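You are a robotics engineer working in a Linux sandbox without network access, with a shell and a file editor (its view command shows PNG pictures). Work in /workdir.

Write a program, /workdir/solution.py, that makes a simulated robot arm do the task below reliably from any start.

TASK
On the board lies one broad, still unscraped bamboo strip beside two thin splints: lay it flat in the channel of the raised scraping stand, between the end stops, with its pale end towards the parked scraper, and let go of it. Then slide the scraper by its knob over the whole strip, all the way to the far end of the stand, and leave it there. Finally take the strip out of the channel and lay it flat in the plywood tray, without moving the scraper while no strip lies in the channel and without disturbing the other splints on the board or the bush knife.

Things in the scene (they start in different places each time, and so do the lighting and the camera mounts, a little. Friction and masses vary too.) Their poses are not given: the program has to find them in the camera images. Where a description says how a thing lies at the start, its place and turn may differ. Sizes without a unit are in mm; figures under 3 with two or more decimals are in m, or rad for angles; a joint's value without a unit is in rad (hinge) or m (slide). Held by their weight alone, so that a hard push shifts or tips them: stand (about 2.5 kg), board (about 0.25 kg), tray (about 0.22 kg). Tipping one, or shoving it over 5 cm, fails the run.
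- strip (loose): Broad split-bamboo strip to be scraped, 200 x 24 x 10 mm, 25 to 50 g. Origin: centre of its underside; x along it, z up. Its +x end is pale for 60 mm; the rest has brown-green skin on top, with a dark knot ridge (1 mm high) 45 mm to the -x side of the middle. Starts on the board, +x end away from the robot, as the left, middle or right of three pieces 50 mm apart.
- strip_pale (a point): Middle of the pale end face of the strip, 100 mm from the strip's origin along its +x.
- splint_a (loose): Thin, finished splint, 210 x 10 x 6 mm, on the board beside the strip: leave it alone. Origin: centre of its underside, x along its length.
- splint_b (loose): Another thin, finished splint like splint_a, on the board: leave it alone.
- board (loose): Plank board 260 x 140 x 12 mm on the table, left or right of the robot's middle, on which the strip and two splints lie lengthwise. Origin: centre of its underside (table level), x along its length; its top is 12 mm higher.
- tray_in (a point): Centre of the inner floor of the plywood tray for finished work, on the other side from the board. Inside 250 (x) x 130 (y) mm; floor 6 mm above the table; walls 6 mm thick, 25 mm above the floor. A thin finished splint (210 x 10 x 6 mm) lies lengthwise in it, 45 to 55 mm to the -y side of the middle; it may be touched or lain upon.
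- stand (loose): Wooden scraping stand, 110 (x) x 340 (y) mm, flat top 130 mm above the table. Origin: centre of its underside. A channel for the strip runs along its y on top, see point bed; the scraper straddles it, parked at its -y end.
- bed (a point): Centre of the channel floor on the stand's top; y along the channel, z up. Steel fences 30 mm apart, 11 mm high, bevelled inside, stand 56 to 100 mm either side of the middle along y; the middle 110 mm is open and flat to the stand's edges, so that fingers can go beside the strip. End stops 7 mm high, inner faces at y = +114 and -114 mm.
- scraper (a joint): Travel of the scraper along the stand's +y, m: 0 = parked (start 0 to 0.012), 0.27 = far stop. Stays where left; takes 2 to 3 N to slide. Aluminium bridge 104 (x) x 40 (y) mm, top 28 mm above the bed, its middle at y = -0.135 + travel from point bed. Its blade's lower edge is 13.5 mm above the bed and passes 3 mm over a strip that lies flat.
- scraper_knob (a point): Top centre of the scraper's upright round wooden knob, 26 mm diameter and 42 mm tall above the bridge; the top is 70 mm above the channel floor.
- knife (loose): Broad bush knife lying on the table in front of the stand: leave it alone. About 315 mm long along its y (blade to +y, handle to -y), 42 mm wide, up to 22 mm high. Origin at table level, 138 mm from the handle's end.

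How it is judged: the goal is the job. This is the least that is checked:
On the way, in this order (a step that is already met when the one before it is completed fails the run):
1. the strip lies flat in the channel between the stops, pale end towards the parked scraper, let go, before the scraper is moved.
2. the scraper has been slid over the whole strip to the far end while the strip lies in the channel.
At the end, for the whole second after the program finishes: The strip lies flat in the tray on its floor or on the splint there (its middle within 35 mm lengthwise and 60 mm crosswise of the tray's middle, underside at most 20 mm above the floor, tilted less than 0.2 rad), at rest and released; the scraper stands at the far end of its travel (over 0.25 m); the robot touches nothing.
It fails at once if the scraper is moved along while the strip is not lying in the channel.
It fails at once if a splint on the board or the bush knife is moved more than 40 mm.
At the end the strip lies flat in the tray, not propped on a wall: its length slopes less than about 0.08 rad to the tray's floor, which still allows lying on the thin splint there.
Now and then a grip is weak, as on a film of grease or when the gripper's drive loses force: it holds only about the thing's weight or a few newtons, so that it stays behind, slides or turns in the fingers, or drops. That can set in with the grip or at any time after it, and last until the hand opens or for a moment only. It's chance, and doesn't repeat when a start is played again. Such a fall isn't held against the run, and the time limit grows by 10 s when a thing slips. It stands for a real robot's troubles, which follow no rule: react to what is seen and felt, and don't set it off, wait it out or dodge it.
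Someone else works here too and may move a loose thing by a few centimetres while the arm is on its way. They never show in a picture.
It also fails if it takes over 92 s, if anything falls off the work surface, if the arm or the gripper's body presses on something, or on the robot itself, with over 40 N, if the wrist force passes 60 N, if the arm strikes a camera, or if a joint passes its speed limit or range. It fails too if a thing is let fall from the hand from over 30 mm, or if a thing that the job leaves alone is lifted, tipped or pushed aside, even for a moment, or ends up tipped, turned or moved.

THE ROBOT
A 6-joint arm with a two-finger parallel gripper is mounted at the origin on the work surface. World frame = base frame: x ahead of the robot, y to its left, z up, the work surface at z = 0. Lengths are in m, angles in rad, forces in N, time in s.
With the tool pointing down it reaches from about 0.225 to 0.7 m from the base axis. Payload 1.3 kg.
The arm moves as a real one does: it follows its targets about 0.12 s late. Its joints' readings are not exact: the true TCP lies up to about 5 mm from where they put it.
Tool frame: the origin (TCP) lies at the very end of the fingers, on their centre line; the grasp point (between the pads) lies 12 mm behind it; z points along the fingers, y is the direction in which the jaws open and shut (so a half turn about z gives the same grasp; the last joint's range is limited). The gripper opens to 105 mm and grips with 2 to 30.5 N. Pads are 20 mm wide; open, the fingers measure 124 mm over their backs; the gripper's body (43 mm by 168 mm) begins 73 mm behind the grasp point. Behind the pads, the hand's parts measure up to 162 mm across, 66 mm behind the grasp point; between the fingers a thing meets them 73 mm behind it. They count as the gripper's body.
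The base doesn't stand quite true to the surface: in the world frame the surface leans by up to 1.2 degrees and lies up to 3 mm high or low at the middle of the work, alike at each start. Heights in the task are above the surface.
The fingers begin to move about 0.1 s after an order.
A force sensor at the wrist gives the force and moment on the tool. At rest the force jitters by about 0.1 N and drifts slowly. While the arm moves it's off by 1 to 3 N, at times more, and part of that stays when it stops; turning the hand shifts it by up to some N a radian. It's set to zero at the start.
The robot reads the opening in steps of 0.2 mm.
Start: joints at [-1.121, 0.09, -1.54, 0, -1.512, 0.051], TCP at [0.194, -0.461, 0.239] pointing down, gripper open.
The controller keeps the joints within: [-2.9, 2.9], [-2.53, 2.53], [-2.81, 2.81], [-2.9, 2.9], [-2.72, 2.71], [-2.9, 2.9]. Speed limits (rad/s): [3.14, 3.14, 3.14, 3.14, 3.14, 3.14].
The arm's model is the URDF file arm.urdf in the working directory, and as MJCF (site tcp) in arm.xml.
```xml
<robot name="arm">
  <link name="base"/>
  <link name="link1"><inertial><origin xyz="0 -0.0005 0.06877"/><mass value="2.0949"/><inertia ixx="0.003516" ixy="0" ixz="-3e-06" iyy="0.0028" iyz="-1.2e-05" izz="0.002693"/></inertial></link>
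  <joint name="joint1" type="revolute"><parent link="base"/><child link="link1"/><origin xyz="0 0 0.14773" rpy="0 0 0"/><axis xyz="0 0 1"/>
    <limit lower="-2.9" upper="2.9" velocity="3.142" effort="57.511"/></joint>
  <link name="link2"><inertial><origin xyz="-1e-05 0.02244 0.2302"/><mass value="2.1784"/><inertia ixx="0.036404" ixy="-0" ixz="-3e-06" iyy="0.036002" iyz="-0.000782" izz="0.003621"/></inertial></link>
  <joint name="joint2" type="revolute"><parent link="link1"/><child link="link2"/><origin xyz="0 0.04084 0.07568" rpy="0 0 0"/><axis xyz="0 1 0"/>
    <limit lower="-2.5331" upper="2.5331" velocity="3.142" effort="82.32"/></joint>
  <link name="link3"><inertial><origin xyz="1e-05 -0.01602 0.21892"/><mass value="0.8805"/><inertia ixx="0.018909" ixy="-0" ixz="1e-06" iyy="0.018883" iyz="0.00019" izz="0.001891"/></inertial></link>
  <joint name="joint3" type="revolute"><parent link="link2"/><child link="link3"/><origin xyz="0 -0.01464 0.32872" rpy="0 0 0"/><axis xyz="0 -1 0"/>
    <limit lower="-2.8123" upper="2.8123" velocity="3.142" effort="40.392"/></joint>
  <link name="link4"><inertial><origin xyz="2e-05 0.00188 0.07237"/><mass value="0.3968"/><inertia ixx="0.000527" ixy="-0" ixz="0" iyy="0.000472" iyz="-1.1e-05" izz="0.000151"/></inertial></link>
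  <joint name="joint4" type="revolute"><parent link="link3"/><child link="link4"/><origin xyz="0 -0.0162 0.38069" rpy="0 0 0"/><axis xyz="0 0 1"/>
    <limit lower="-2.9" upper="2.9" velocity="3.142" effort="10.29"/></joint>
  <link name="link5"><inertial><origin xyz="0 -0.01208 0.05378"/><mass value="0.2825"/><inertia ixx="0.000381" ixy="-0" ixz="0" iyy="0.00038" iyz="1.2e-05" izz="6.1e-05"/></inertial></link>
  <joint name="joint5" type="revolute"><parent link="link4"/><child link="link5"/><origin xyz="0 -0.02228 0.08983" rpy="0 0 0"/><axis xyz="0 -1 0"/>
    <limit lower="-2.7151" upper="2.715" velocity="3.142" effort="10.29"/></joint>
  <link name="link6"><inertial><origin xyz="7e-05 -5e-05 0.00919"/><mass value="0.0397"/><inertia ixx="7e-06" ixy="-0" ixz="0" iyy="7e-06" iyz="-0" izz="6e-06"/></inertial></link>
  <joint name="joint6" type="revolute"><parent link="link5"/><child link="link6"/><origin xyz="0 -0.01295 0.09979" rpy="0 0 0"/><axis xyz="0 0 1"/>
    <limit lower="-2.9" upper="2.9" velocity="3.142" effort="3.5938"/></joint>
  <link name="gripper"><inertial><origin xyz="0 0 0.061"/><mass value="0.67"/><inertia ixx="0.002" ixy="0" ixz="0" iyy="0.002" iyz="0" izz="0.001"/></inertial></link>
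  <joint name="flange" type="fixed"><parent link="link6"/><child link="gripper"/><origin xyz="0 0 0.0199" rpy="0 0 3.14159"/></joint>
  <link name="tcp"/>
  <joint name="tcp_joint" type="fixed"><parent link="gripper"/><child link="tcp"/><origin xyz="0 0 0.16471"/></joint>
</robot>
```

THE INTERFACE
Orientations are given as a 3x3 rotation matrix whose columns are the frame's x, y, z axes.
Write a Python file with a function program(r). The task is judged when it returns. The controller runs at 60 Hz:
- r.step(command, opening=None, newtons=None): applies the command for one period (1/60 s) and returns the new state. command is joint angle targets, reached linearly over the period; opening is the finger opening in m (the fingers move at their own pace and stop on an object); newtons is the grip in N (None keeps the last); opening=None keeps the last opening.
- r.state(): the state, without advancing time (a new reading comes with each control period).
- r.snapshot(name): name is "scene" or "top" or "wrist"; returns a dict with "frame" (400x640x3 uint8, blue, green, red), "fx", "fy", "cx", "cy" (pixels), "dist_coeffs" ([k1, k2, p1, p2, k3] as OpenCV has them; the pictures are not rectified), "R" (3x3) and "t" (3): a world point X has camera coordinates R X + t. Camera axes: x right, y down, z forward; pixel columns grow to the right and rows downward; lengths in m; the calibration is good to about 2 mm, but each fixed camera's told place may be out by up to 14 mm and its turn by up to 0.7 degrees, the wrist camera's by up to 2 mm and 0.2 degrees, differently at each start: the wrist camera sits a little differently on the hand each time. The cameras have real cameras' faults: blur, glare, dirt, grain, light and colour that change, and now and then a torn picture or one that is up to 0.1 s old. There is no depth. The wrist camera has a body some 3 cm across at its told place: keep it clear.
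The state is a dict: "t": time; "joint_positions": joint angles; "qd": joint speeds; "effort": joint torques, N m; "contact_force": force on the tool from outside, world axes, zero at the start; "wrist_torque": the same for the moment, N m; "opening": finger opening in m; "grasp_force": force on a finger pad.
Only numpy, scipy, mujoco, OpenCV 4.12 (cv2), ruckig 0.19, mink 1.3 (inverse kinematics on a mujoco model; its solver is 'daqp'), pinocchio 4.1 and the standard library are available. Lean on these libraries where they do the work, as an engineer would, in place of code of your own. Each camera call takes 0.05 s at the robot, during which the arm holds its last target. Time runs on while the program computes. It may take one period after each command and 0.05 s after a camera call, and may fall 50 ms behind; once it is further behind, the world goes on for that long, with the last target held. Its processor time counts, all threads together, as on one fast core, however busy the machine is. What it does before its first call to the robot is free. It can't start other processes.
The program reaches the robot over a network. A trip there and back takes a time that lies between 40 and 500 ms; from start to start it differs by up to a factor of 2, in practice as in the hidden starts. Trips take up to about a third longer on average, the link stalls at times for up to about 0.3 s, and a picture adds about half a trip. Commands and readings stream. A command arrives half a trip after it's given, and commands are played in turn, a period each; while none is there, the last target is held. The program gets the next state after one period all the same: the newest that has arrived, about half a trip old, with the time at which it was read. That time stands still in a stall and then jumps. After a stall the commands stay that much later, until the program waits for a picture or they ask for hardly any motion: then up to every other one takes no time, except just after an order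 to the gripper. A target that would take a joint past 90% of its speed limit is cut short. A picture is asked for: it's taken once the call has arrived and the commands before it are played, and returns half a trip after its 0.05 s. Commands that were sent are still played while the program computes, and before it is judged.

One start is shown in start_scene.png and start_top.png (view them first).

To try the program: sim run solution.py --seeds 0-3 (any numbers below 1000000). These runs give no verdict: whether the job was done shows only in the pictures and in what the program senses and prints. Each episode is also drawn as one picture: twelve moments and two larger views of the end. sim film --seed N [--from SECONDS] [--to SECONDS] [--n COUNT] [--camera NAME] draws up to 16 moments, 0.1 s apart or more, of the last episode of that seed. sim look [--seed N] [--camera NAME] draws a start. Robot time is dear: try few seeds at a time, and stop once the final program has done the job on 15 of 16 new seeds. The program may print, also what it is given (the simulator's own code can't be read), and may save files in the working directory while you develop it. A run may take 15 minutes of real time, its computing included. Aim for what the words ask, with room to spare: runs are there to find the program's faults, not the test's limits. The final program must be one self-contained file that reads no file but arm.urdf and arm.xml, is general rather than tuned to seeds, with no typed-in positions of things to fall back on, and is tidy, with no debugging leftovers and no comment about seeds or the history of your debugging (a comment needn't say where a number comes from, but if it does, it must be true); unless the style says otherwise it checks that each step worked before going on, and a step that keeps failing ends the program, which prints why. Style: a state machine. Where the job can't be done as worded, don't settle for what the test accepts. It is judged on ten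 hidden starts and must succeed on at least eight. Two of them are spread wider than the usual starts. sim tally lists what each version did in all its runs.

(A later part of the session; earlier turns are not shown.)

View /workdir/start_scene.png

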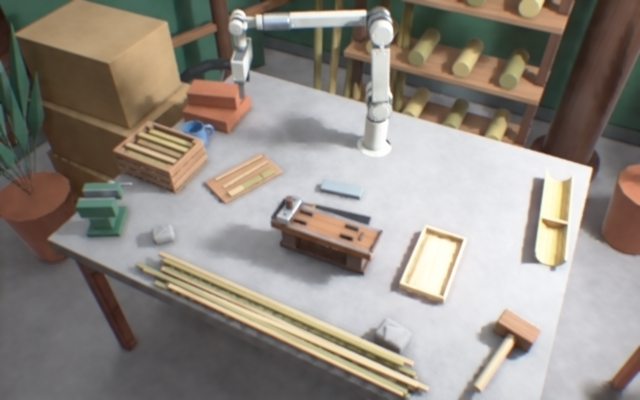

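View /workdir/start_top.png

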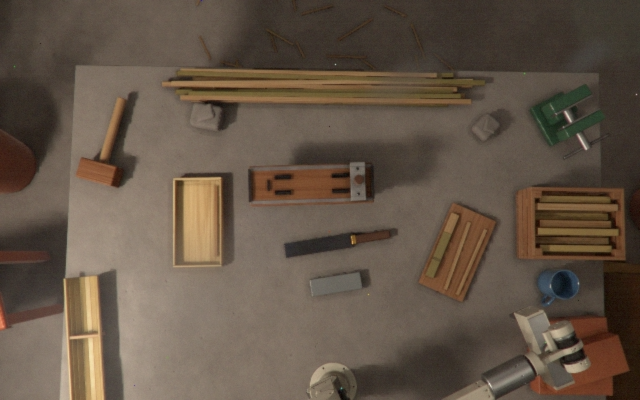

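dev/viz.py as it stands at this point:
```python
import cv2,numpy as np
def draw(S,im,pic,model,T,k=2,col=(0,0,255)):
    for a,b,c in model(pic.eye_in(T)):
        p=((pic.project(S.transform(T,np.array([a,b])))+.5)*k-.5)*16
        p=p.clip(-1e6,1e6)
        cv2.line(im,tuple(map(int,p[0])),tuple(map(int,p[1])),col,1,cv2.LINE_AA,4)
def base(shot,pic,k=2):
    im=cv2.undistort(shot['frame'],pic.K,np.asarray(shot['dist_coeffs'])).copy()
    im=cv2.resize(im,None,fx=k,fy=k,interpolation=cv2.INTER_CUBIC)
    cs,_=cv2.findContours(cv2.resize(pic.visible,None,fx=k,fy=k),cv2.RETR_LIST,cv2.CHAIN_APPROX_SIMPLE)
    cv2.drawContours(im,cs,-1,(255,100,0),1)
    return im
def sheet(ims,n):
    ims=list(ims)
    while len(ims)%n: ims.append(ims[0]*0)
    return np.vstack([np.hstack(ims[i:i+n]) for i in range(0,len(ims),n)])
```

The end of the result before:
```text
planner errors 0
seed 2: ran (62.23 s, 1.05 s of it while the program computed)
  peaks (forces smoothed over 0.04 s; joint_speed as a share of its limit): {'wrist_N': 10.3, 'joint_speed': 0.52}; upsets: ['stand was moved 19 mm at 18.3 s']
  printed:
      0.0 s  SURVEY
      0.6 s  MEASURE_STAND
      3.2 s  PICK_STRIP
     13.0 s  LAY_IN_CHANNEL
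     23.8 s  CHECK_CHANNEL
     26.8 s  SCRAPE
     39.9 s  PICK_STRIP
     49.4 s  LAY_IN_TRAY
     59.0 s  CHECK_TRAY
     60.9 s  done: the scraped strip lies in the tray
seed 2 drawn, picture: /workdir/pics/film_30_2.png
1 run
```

```bash
cd /workdir; sim run solution.py --seeds 1000-1003 | tee final_a.log | grep -E "seed|peaks|failed|done|giving|rror"; sim run solution.py --seeds 1004-1007 | tee final_b.log | grep -E "seed|peaks|failed|done|giving|rror"; sim tally | tail -2
```

```text
seed 1000: ran (58.72 s, 1.22 s of it while the program computed)
  peaks (forces smoothed over 0.04 s; joint_speed as a share of its limit): {'wrist_N': 7.89, 'joint_speed': 0.66}; upsets: ['stand was moved 30 mm at 1.8 s']
     57.4 s  done: the scraped strip lies in the tray
seed 1001: ran (59.92 s, 1.14 s of it while the program computed)
  peaks (forces smoothed over 0.04 s; joint_speed as a share of its limit): {'wrist_N': 12.61, 'joint_speed': 0.63}; upsets: ['stand was moved 31 mm at 17.9 s']
     58.6 s  done: the scraped strip lies in the tray
seed 1002: ran (61.44 s, 0.92 s of it while the program computed)
  peaks (forces smoothed over 0.04 s; joint_speed as a share of its limit): {'wrist_N': 7.24, 'joint_speed': 0.5}
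     60.1 s  done: the scraped strip lies in the tray
seed 1003: ran (60.78 s, 1.54 s of it while the program computed)
  peaks (forces smoothed over 0.04 s; joint_speed as a share of its limit): {'wrist_N': 11.88, 'joint_speed': 0.46}; upsets: ['stand was moved 34 mm at 2.3 s']
     59.5 s  done: the scraped strip lies in the tray
seed 1000 drawn, picture: /workdir/pics/film_34_1000.png
seed 1001 drawn, picture: /workdir/pics/film_34_1001.png
seed 1002 drawn, picture: /workdir/pics/film_34_1002.png
seed 1003 drawn, picture: /workdir/pics/film_34_1003.png
seed 1004: ran (58.94 s, 0.96 s of it while the program computed)
  peaks (forces smoothed over 0.04 s; joint_speed as a share of its limit): {'wrist_N': 11.8, 'joint_speed': 0.46}; upsets: ['stand was moved 32 mm at 2.1 s']
     57.6 s  done: the scraped strip lies in the tray
seed 1005: ran (60.92 s, 1.29 s of it while the program computed)
  peaks (forces smoothed over 0.04 s; joint_speed as a share of its limit): {'wrist_N': 9.55, 'joint_speed': 0.65}
     59.6 s  done: the scraped strip lies in the tray
seed 1006: ran (59.38 s, 1.06 s of it while the program computed)
  peaks (forces smoothed over 0.04 s; joint_speed as a share of its limit): {'wrist_N': 8.16, 'joint_speed': 0.46}; upsets: ['stand was moved 27 mm at 16.5 s']
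     58.1 s  done: the scraped strip lies in the tray
seed 1007: ran (59.23 s, 1.19 s of it while the program computed)
  peaks (forces smoothed over 0.04 s; joint_speed as a share of its limit): {'wrist_N': 7.34, 'joint_speed': 0.61}; upsets: ['stand was moved 19 mm at 1.8 s']
     57.9 s  done: the scraped strip lies in the tray
seed 1004 drawn, picture: /workdir/pics/film_38_1004.png
seed 1005 drawn, picture: /workdir/pics/film_38_1005.png
seed 1006 drawn, picture: /workdir/pics/film_38_1006.png
seed 1007 drawn, picture: /workdir/pics/film_38_1007.png
version 11, dev/rec.py: 2 runs, on seeds 31-32; peak wrist force 13 N, highest fall 0 mm, largest shift of a thing to be left alone 4 mm
version 12, solution.py as it stands: 9 runs, on seeds 2,1000-1007; peak wrist force 13 N, highest fall 0 mm, largest shift of a thing to be left alone 4 mm
```

```bash
cd /workdir; sim run solution.py --seeds 1008-1011 | tee final_c.log | grep -E "ran|stopped|peaks|failed|done|giving|rror"; sim run solution.py --seeds 1012-1015 | tee final_d.log | grep -E "ran|stopped|peaks|failed|done|giving|rror"; sim tally | tail -1; python3 - <<'E'
import cv2,glob,sys; sys.path.insert(0,'dev')
from viz import sheet
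ims=[]
for s in range(1000,1016):
    im=cv2.imread(sorted(glob.glob(f'pics/film_*_{s}.png'))[-1])[675:]; im=cv2.resize(im[:,120:1120],None,fx=.66,fy=.66,interpolation=cv2.INTER_AREA)
    cv2.putText(im,str(s),(5,20),0,.7,(0,255,255),2); ims.append(im)
cv2.imwrite('m.png',sheet(ims,3))
E
cp pics/film_34_1001.png z.png
```

View /workdir/m.png

View /workdir/z.png

```text
seed 1008: ran (60.39 s, 1.2 s of it while the program computed)
  peaks (forces smoothed over 0.04 s; joint_speed as a share of its limit): {'wrist_N': 7.85, 'joint_speed': 0.64}; upsets: ['stand was moved 19 mm at 2.2 s']
     59.1 s  done: the scraped strip lies in the tray
seed 1009: ran (59.15 s, 1.12 s of it while the program computed)
  peaks (forces smoothed over 0.04 s; joint_speed as a share of its limit): {'wrist_N': 7.92, 'joint_speed': 0.6}; upsets: ['stand was moved 32 mm at 2.0 s']
     57.8 s  done: the scraped strip lies in the tray
seed 1010: ran (58.98 s, 0.92 s of it while the program computed)
  peaks (forces smoothed over 0.04 s; joint_speed as a share of its limit): {'wrist_N': 10.6, 'joint_speed': 0.65}
     57.6 s  done: the scraped strip lies in the tray
seed 1011: ran (60.48 s, 1.27 s of it while the program computed)
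  peaks (forces smoothed over 0.04 s; joint_speed as a share of its limit): {'wrist_N': 9.66, 'joint_speed': 0.62}; upsets: ['stand was moved 32 mm at 17.4 s']
     59.2 s  done: the scraped strip lies in the tray
seed 1012: ran (59.37 s, 1.14 s of it while the program computed)
  peaks (forces smoothed over 0.04 s; joint_speed as a share of its limit): {'wrist_N': 8.34, 'joint_speed': 0.46}
     58.0 s  done: the scraped strip lies in the tray
seed 1013: ran (60.16 s, 1.03 s of it while the program computed)
  peaks (forces smoothed over 0.04 s; joint_speed as a share of its limit): {'wrist_N': 7.19, 'joint_speed': 0.45}; upsets: ['stand was moved 30 mm at 17.9 s']
     58.8 s  done: the scraped strip lies in the tray
seed 1014: ran (59.96 s, 1.07 s of it while the program computed)
  peaks (forces smoothed over 0.04 s; joint_speed as a share of its limit): {'wrist_N': 11.46, 'joint_speed': 0.46}
     58.6 s  done: the scraped strip lies in the tray
seed 1015: ran (60.03 s, 1.06 s of it while the program computed)
  peaks (forces smoothed over 0.04 s; joint_speed as a share of its limit): {'wrist_N': 7.34, 'joint_speed': 0.46}; upsets: ['stand was moved 29 mm at 2.7 s']
     58.7 s  done: the scraped strip lies in the tray
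version 12, solution.py as it stands: 17 runs, on seeds 2,1000-1015; peak wrist force 13 N, highest fall 0 mm, largest shift of a thing to be left alone 8 mm
```

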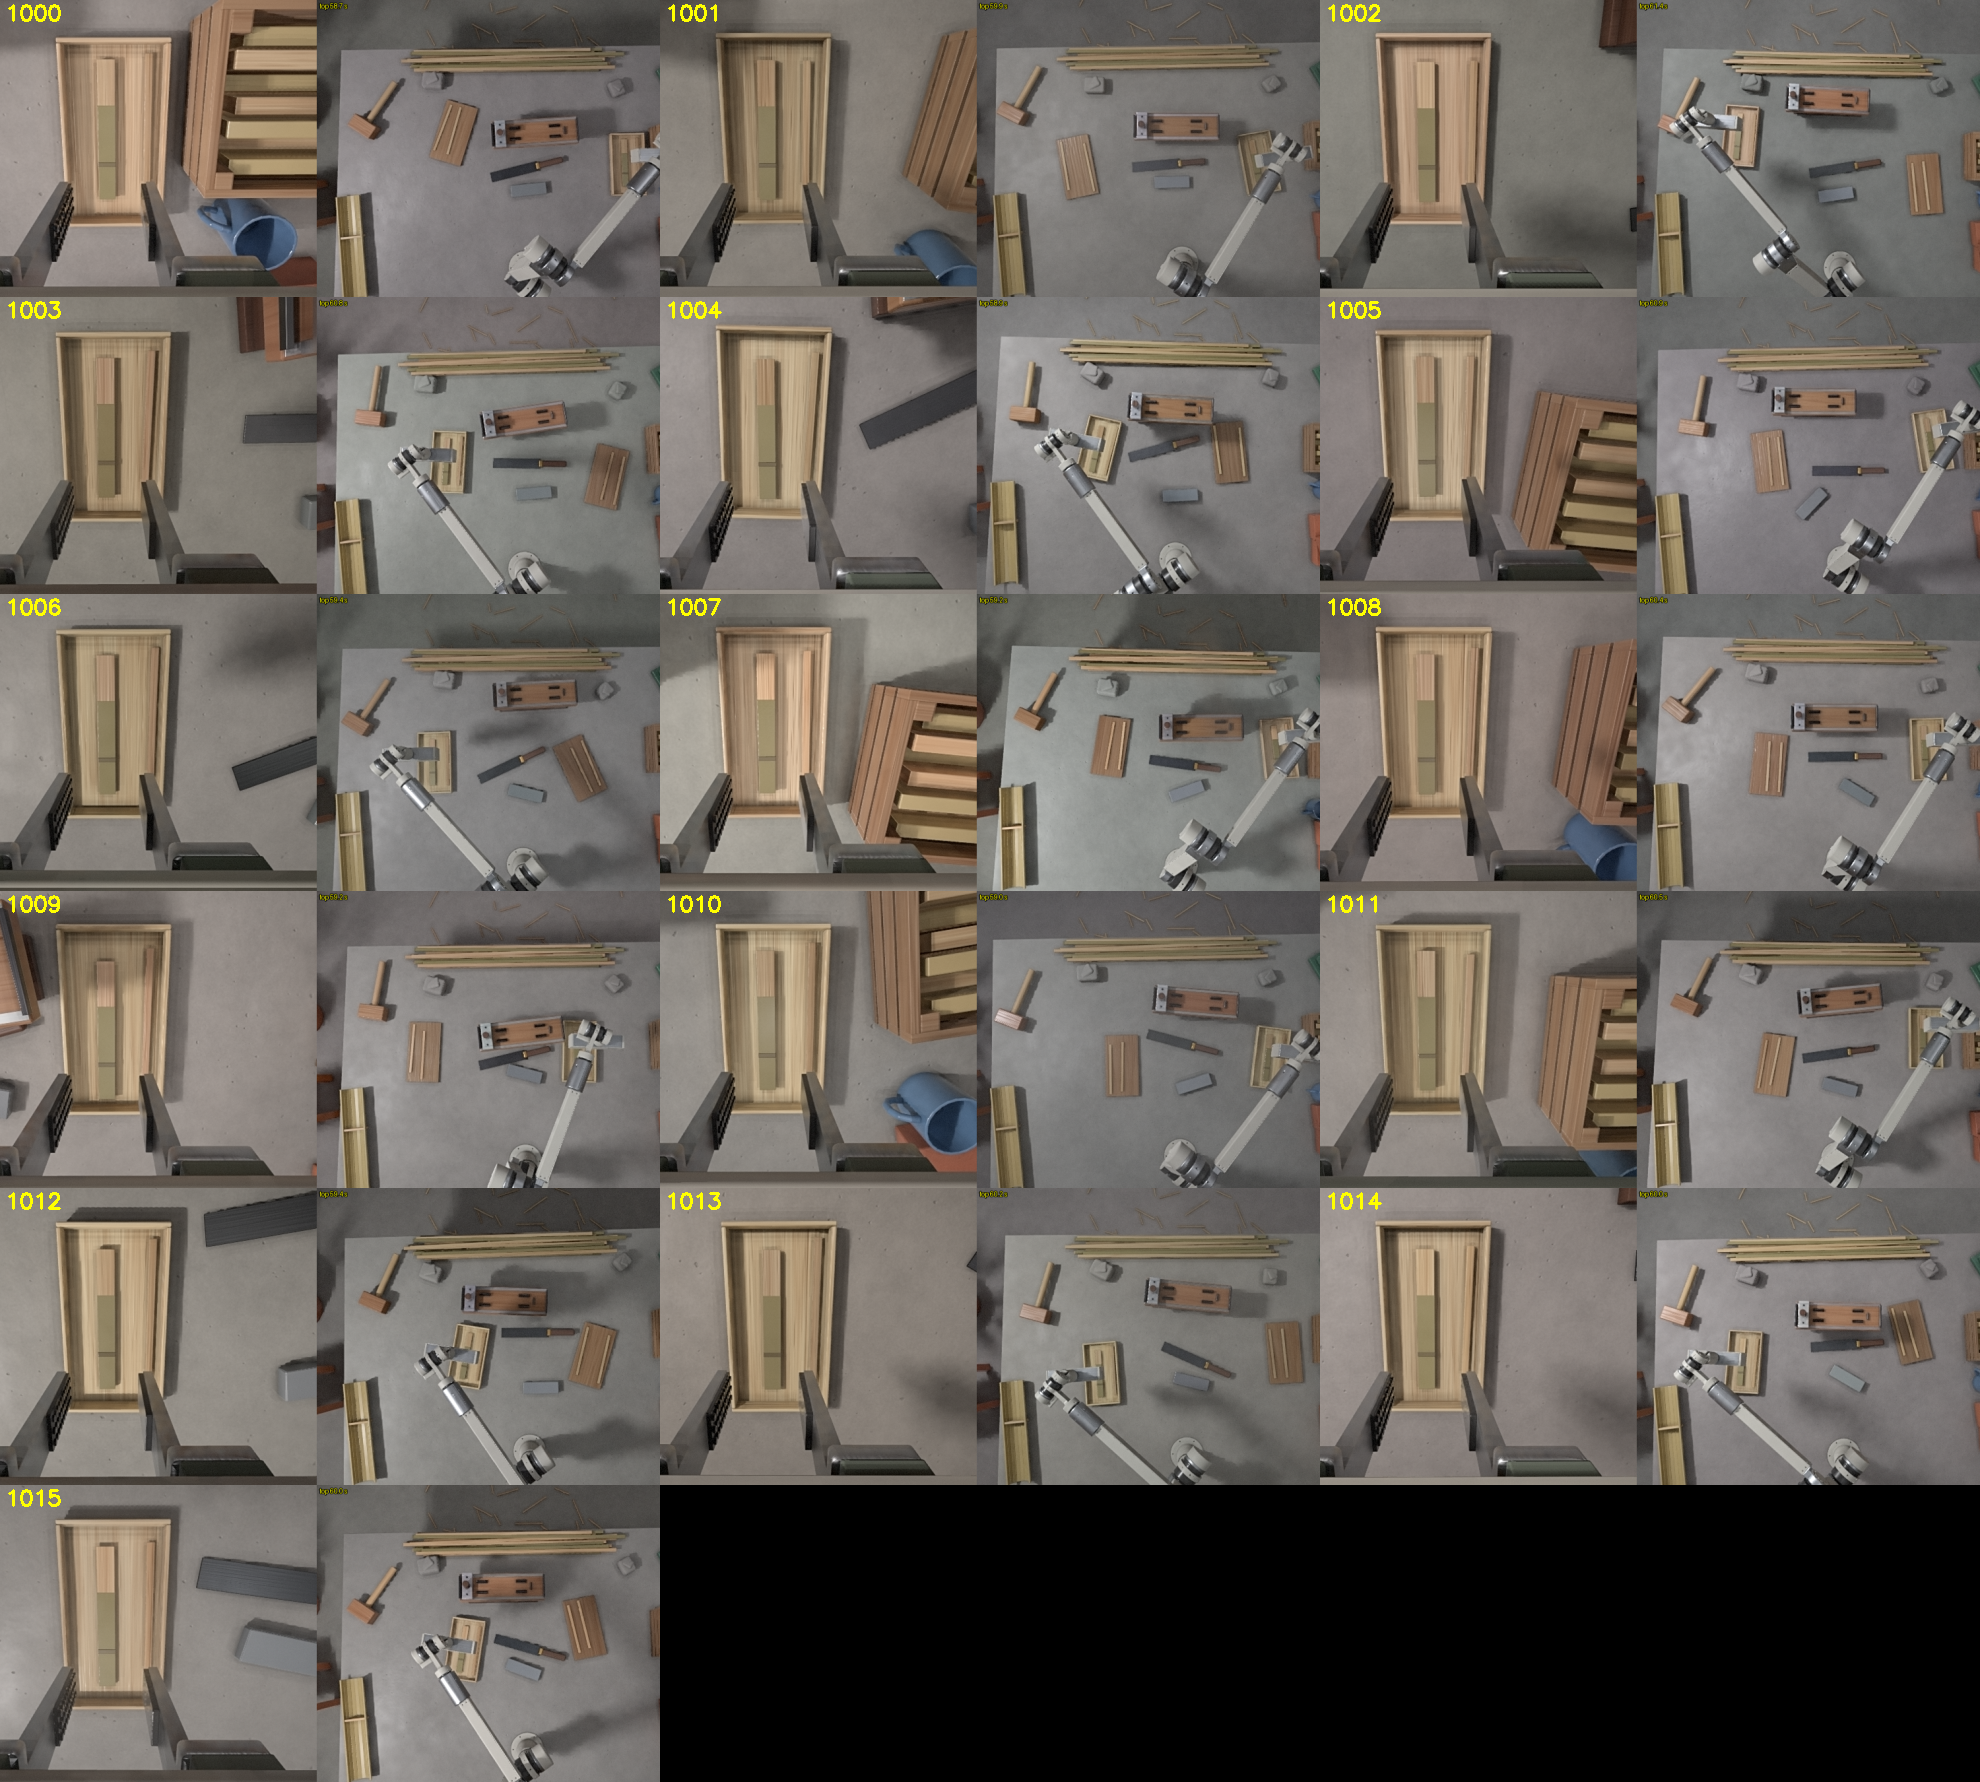

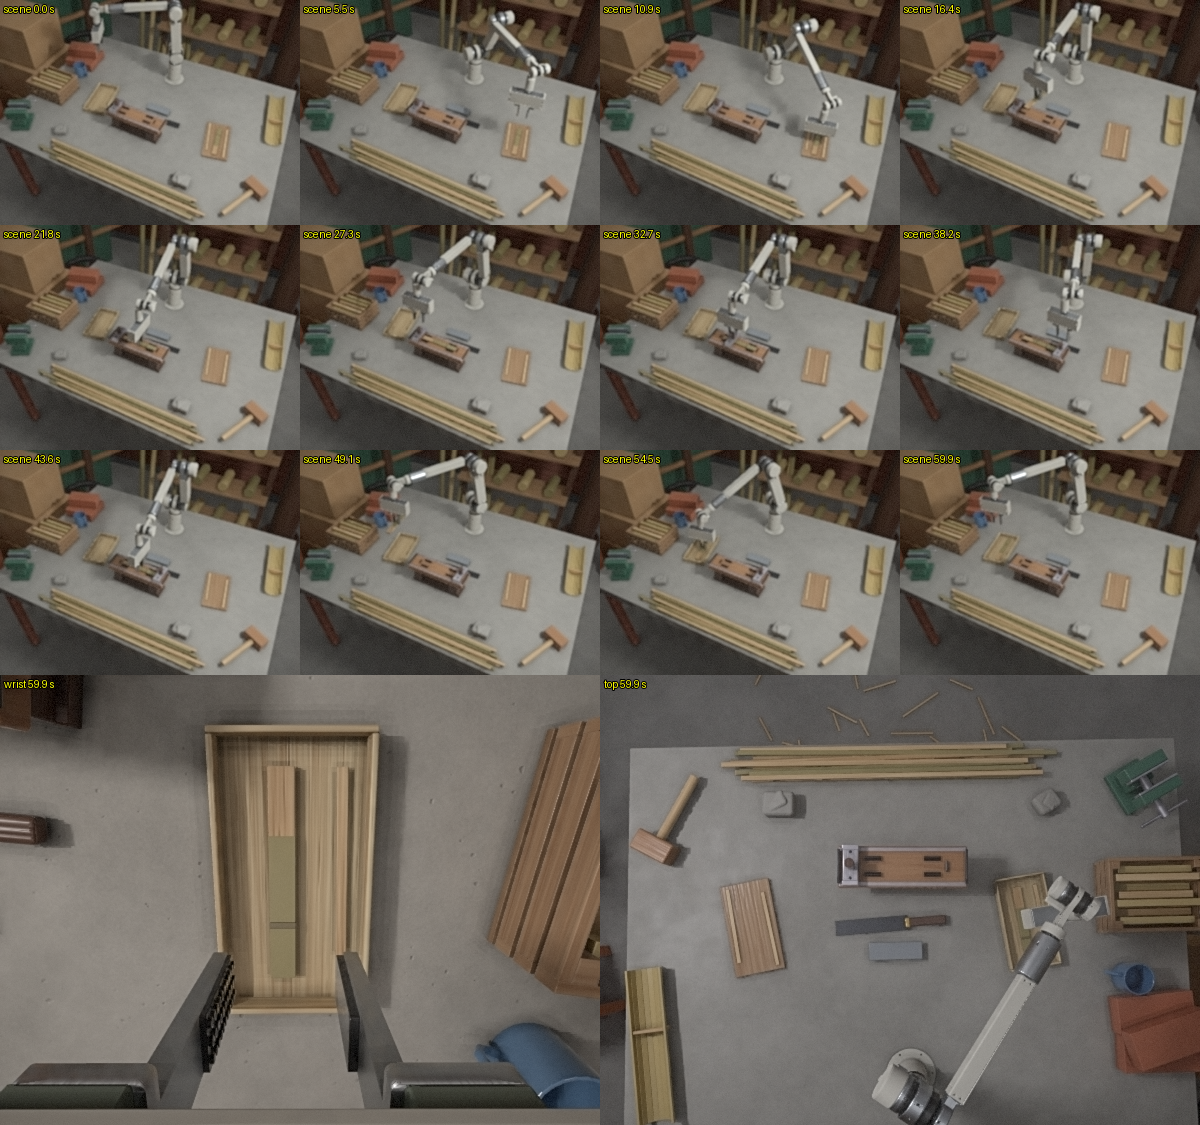

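```bash
cd /workdir; F=""; for s in $(seq 1008 1015); do F="$F $(sim film --seed $s --n 2 --camera top | awk '{print $2}')"; done; python3 - $F <<'E'
import cv2,numpy as np,sys; sys.path.insert(0,'dev')
from viz import sheet
ims=[]
for f in sys.argv[1:]:
    im=cv2.imread(f); w=im.shape[1]//2
    def n(x):
        g=np.log(cv2.cvtColor(x,cv2.COLOR_BGR2GRAY).astype(np.float32)+10); g=g-cv2.GaussianBlur(g,(0,0),8)
        return cv2.resize(np.clip(g*220+128,0,255).astype(np.uint8)[85:345],None,fx=1.66,fy=1.66,interpolation=cv2.INTER_CUBIC)
    a,b=n(im[:,:w]),n(im[:,w:]); o=np.dstack([b,b,a]); cv2.putText(o,f[-8:-4],(5,20),0,.7,(0,255,255),2); ims.append(o)
cv2.imwrite('m.png',sheet(ims,2))
E
```

View /workdir/m.png

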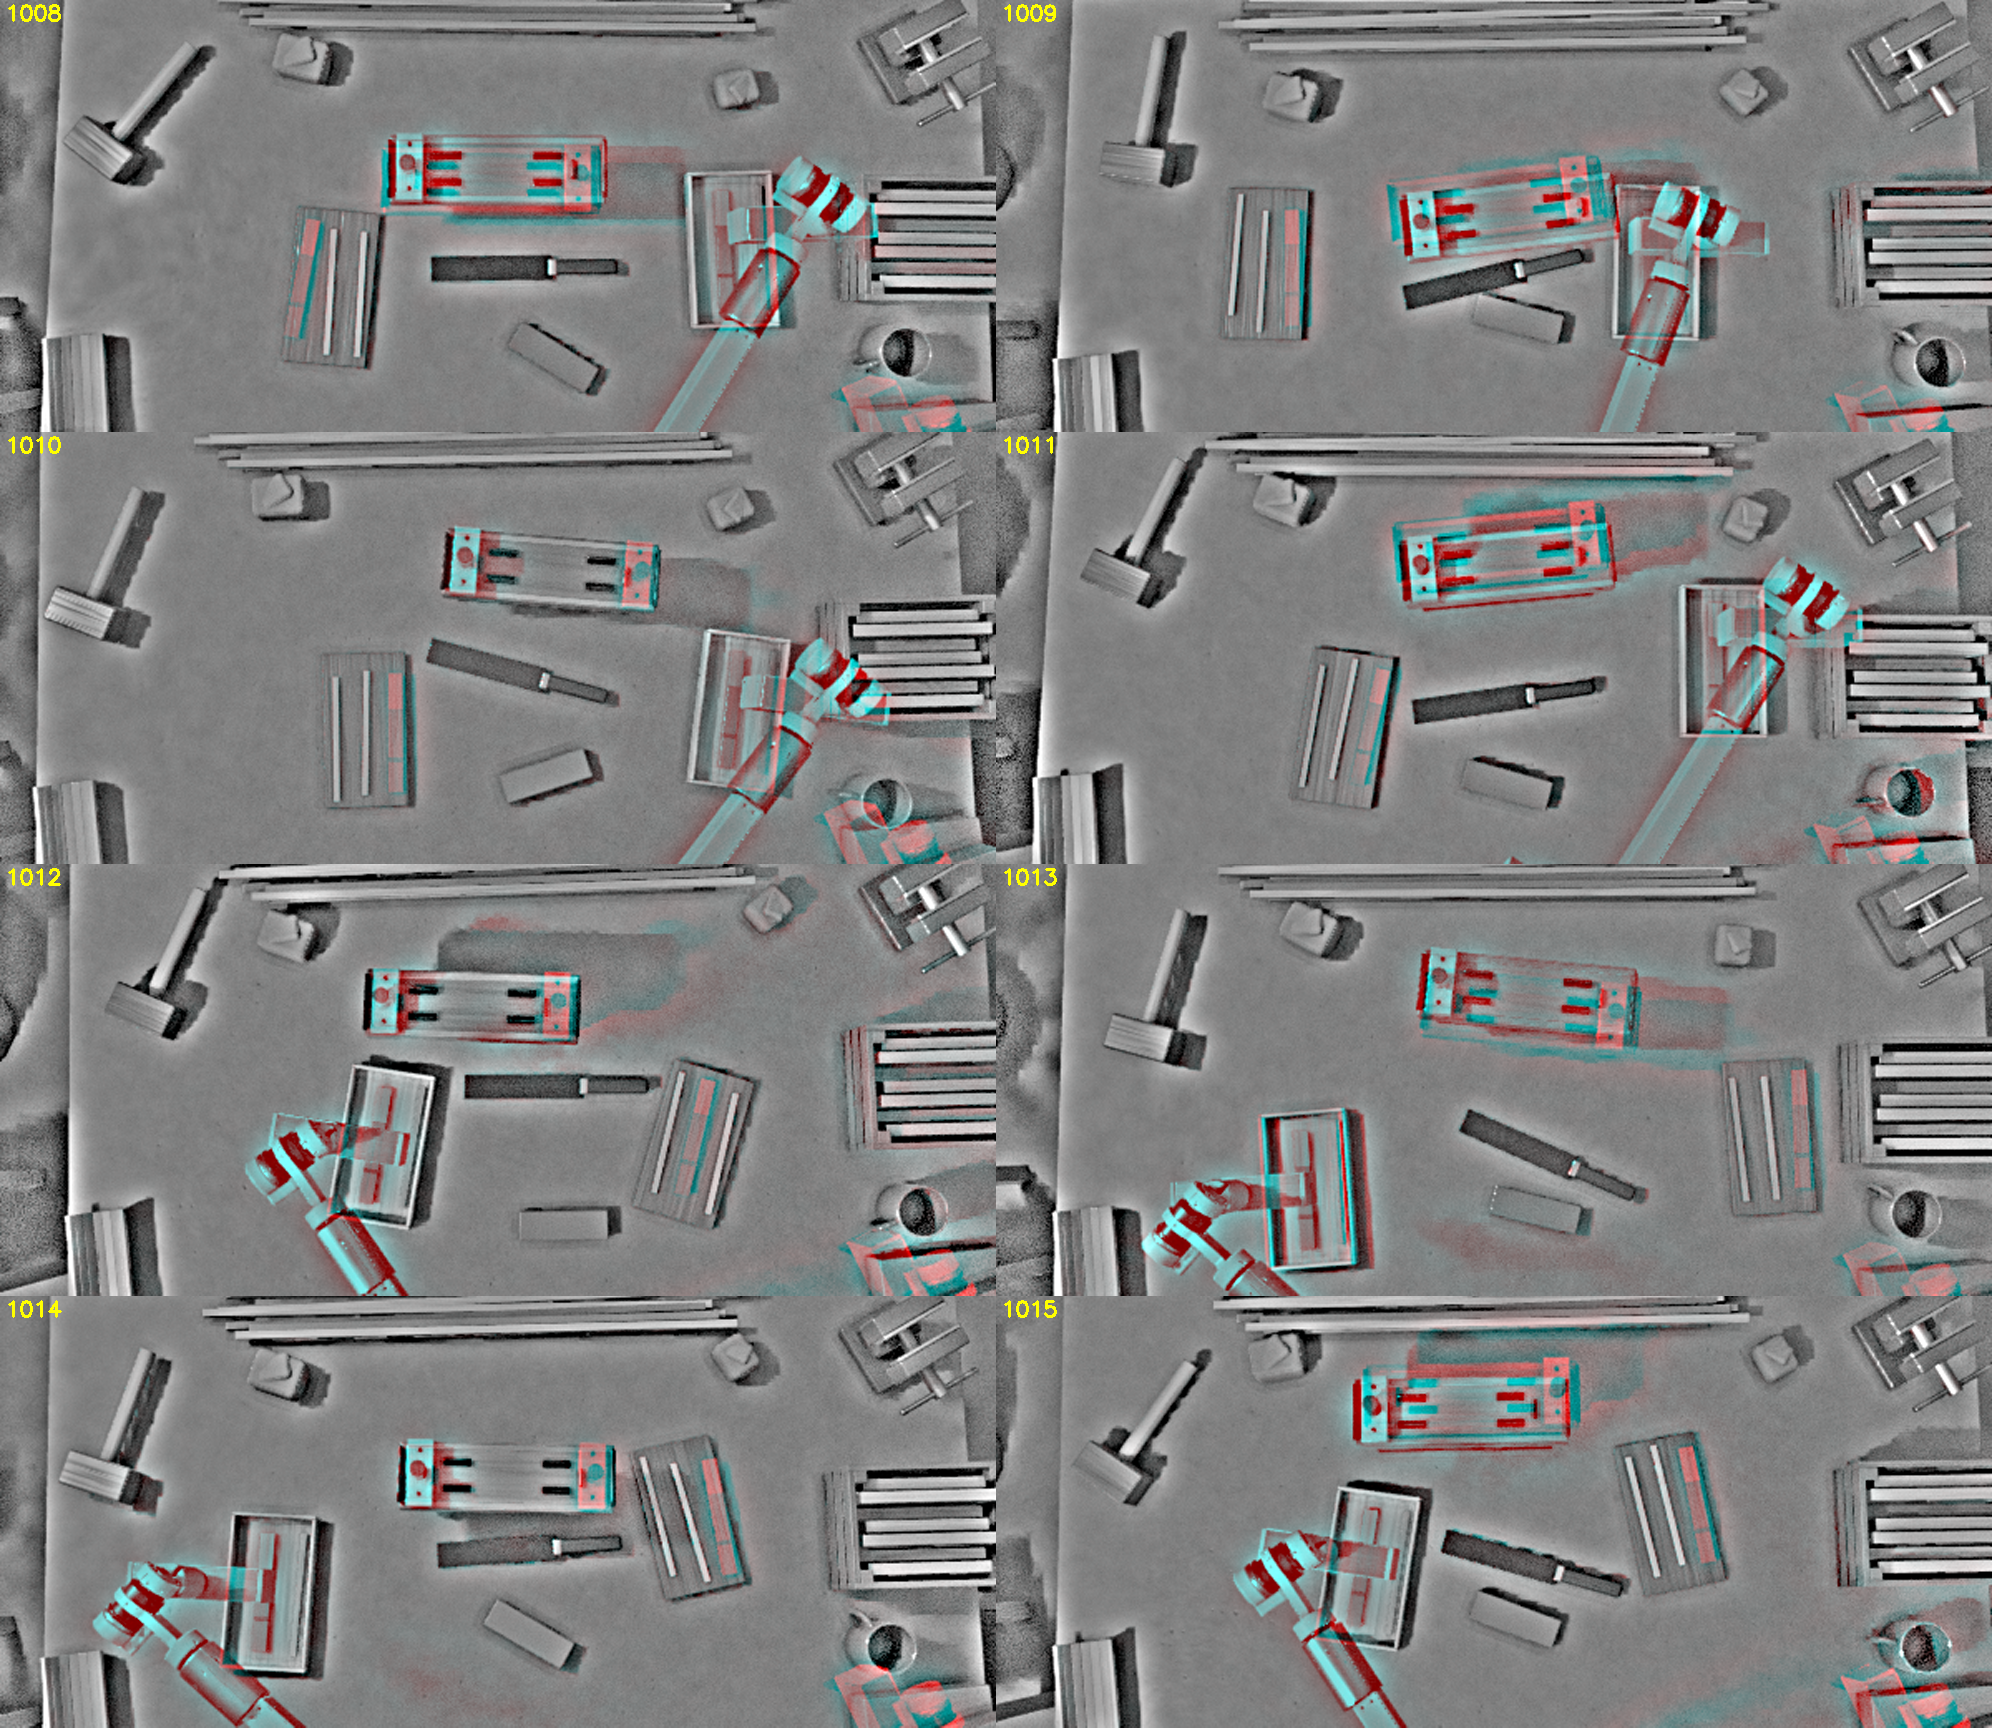

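```bash
cd /workdir; grep -nE "print\(|seed|pickle|imwrite|from_xml|^import|^from" solution.py; sed -n '430,592p' solution.py; cat final_?.log | grep -c "done:"; cat final_?.log | grep -c failed; cat final_?.log | grep -c upsets; sim tally | tail -1; rm -f m.png m1.png m2.png z.png; mv final_?.log dev/
```

```text
7:import itertools
8:from collections import Counter, namedtuple
9:from enum import Enum, auto
11:import cv2
12:import mink
13:import mujoco
14:import numpy as np
15:import ruckig
16:from scipy.optimize import least_squares
17:from scipy.spatial.transform import Rotation
326:        model = mujoco.MjModel.from_xml_path("arm.xml")
560:        print(f"{self.robot.state()['t']:5.1f} s  {text}")
            given += (side_load - side_load.clip(-1.5, 1.5)) * self.GIVE * PERIOD
            self.servo(pose(*given.clip(-0.004, 0.004)) @ waypoint)
            for _ in range(30):   # don't run ahead of the readings when the link stalls
                if resistance() > newtons or lead() < 0.001 + 0.3 * speed:
                    break
                self.hold(PERIOD)
            if resistance() > newtons:
                self.move(pose(*-lead() * way) @ self.target)
                return True
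        return False

    def open(self, width):
        self.carrying = False
        self.step(self.commanded.q, width)
        for _ in range(60):
            if abs(self.opening - width) < 0.001:
                break
            self.hold(PERIOD)

    def grip(self, newtons):
        """Shut the jaws and return the width at which they stop."""
        start = self.opening
        self.step(self.commanded.q, 0.0, newtons)
        for _ in range(12):
            before = self.state
            self.hold(0.1)
            fresh = self.state["t"] - before["t"] > 0.06
            if fresh and self.opening < start - 0.002 and before["opening"] - self.opening < 0.0003:
                break
        return self.opening


# --------------------------------------------------------------------- job

# The table's plane at the middle of the work. The base leans alike at each start;
# the figures are a plane fitted to fingertip touches.
SURFACE = pose(0.5, 0.0, -0.002, roll=-0.0105, pitch=0.0075)

TRAVEL_HEIGHT = BED_HEIGHT + KNOB_TOP + 0.025
TOUCH_SPEED = 0.009
STRIP_OPENING, STRIP_GRIP = 0.040, 20.0
KNOB_OPENING, KNOB_GRIP, KNOB_PLAY = 0.050, 6.0, 0.003

# Hand poses from which the whole stand or tray is in the picture, and their shifts on retries.
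STAND_VIEW = pose(x=-0.03, z=0.11)
TRAY_VIEW = pose(x=0.01, z=TRAVEL_HEIGHT)
VIEW_SHIFTS = ((0, 0), (-0.02, 0), (0.015, 0.008), (-0.01, -0.008), (0.01, -0.005))
MAX_FAILURES = len(VIEW_SHIFTS)

# A strip that lies flat inside is seen within these x, y, z of the bed or the tray's floor.
CHANNEL_SPACE = (0.016, 0.116, STRIP_HEIGHT + 0.005)
TRAY_SPACE = (0.124, 0.064, STRIP_HEIGHT + 0.012)

GOOD_SUPPORT = 0.8   # a fit this good needs no second opinion


def on_surface(T, height=None):
    """T laid parallel to the table, at its own height above it or at the one given."""
    x, y, z, _, _, yaw = coordinates(relative(SURFACE, T))
    return SURFACE @ pose(x, y, z if height is None else height, yaw=yaw)


class State(Enum):
    SURVEY = auto()
    MEASURE_STAND = auto()
    FIND_STRIP = auto()
    PICK_STRIP = auto()
    LAY_IN_CHANNEL = auto()
    CHECK_CHANNEL = auto()
    SCRAPE = auto()
    LAY_IN_TRAY = auto()
    CHECK_TRAY = auto()
    DONE = auto()


class StepFailed(Exception):
    """A check has failed; the job goes on from `resume`, or repeats the state."""

    def __init__(self, why, resume=None):
        super().__init__(why)
        self.resume = resume


class Job:
    """The state machine. Each state is the method of its name and returns the next state."""

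    def __init__(self, robot):
        self.robot = robot
        self.arm = Arm(robot)
        self.strip = self.bed = self.tray = self.crate = None   # poses as last seen
        self.in_hand = None                        # the strip in the hand's frame
        self.travel = 0.0                          # of the scraper
        self.scraped = False
        self.blocked_grasps = 0
        self.state = State.SURVEY
        self.failures = Counter()                  # by state

    def run(self):
        while self.state is not State.DONE:
            self.say(self.state.name)
            try:
                self.state = getattr(self, self.state.name.lower())()
                continue
            except StripLost:
                why, resume = "the strip slipped out of the fingers", self.after_slip()
            except StepFailed as failure:
                why, resume = str(failure), failure.resume or self.state
            self.say(f"  failed: {why}")
            self.failures[self.state] += 1
            if self.failures[self.state] == MAX_FAILURES:
                self.say(f"giving up: {self.state.name} keeps failing, last because {why}")
                self.rise()
                return
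            self.state = resume
        self.say("done: the scraped strip lies in the tray")

    def after_slip(self):
        """The state that looks for the strip where it has most likely come down."""
        self.arm.open(STRIP_OPENING)
        if self.state is State.PICK_STRIP:
            return State.PICK_STRIP
        self.strip = self.arm.hand @ self.in_hand
        goal, height, check = ((self.tray, TRAY_FLOOR, State.CHECK_TRAY) if self.scraped
                               else (self.bed, BED_HEIGHT, State.CHECK_CHANNEL))
        if apart(self.strip, goal) > 0.035:
            return State.FIND_STRIP
        self.strip = on_surface(self.strip, height)
        return check

    def say(self, text):
        print(f"{self.robot.state()['t']:5.1f} s  {text}")

    # ---- moving about

    def rise(self):
        self.arm.move(raised(self.arm.target, max(0.0, TRAVEL_HEIGHT - self.arm.target[2, 3])))

    def go(self, T):
        """Move to a pose in free air; a long way leads over everything on the table."""
        if apart(T, self.arm.target) > 0.04 or abs(heading(relative(T, self.arm.target))) > 0.3:
            self.rise()
            self.arm.move(raised(T, max(0.0, TRAVEL_HEIGHT - T[2, 3])))
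        self.arm.move(T)

    def view(self, T):
        """Go to a viewpoint, a little aside after each failure, with a held strip kept level."""
        T = T @ pose(*VIEW_SHIFTS[self.failures[self.state]])
        if self.arm.carrying:
            slope = np.arctan(self.in_hand[2, 0] / self.in_hand[0, 0])
            T = T @ pose(pitch=slope)
        self.go(T)

    @property
    def scraper(self):
        return self.bed @ pose(y=PARKED_Y + self.travel)

    def clearance(self, hand):
        """Distance of the hand's bulk from the stand, the scraper and the crate."""
        gaps = []
        for frame, corners in ((self.bed, STAND_BOX), (self.scraper, BRIDGE),
                               (self.scraper, KNOB), (self.crate, CRATE_BOX)):
            if frame is not None:
                points = transform(relative(frame, hand), HAND_BULK)
16
0
11
version 12, solution.py as it stands: 17 runs, on seeds 2,1000-1015; peak wrist force 13 N, highest fall 0 mm, largest shift of a thing to be left alone 8 mm
```

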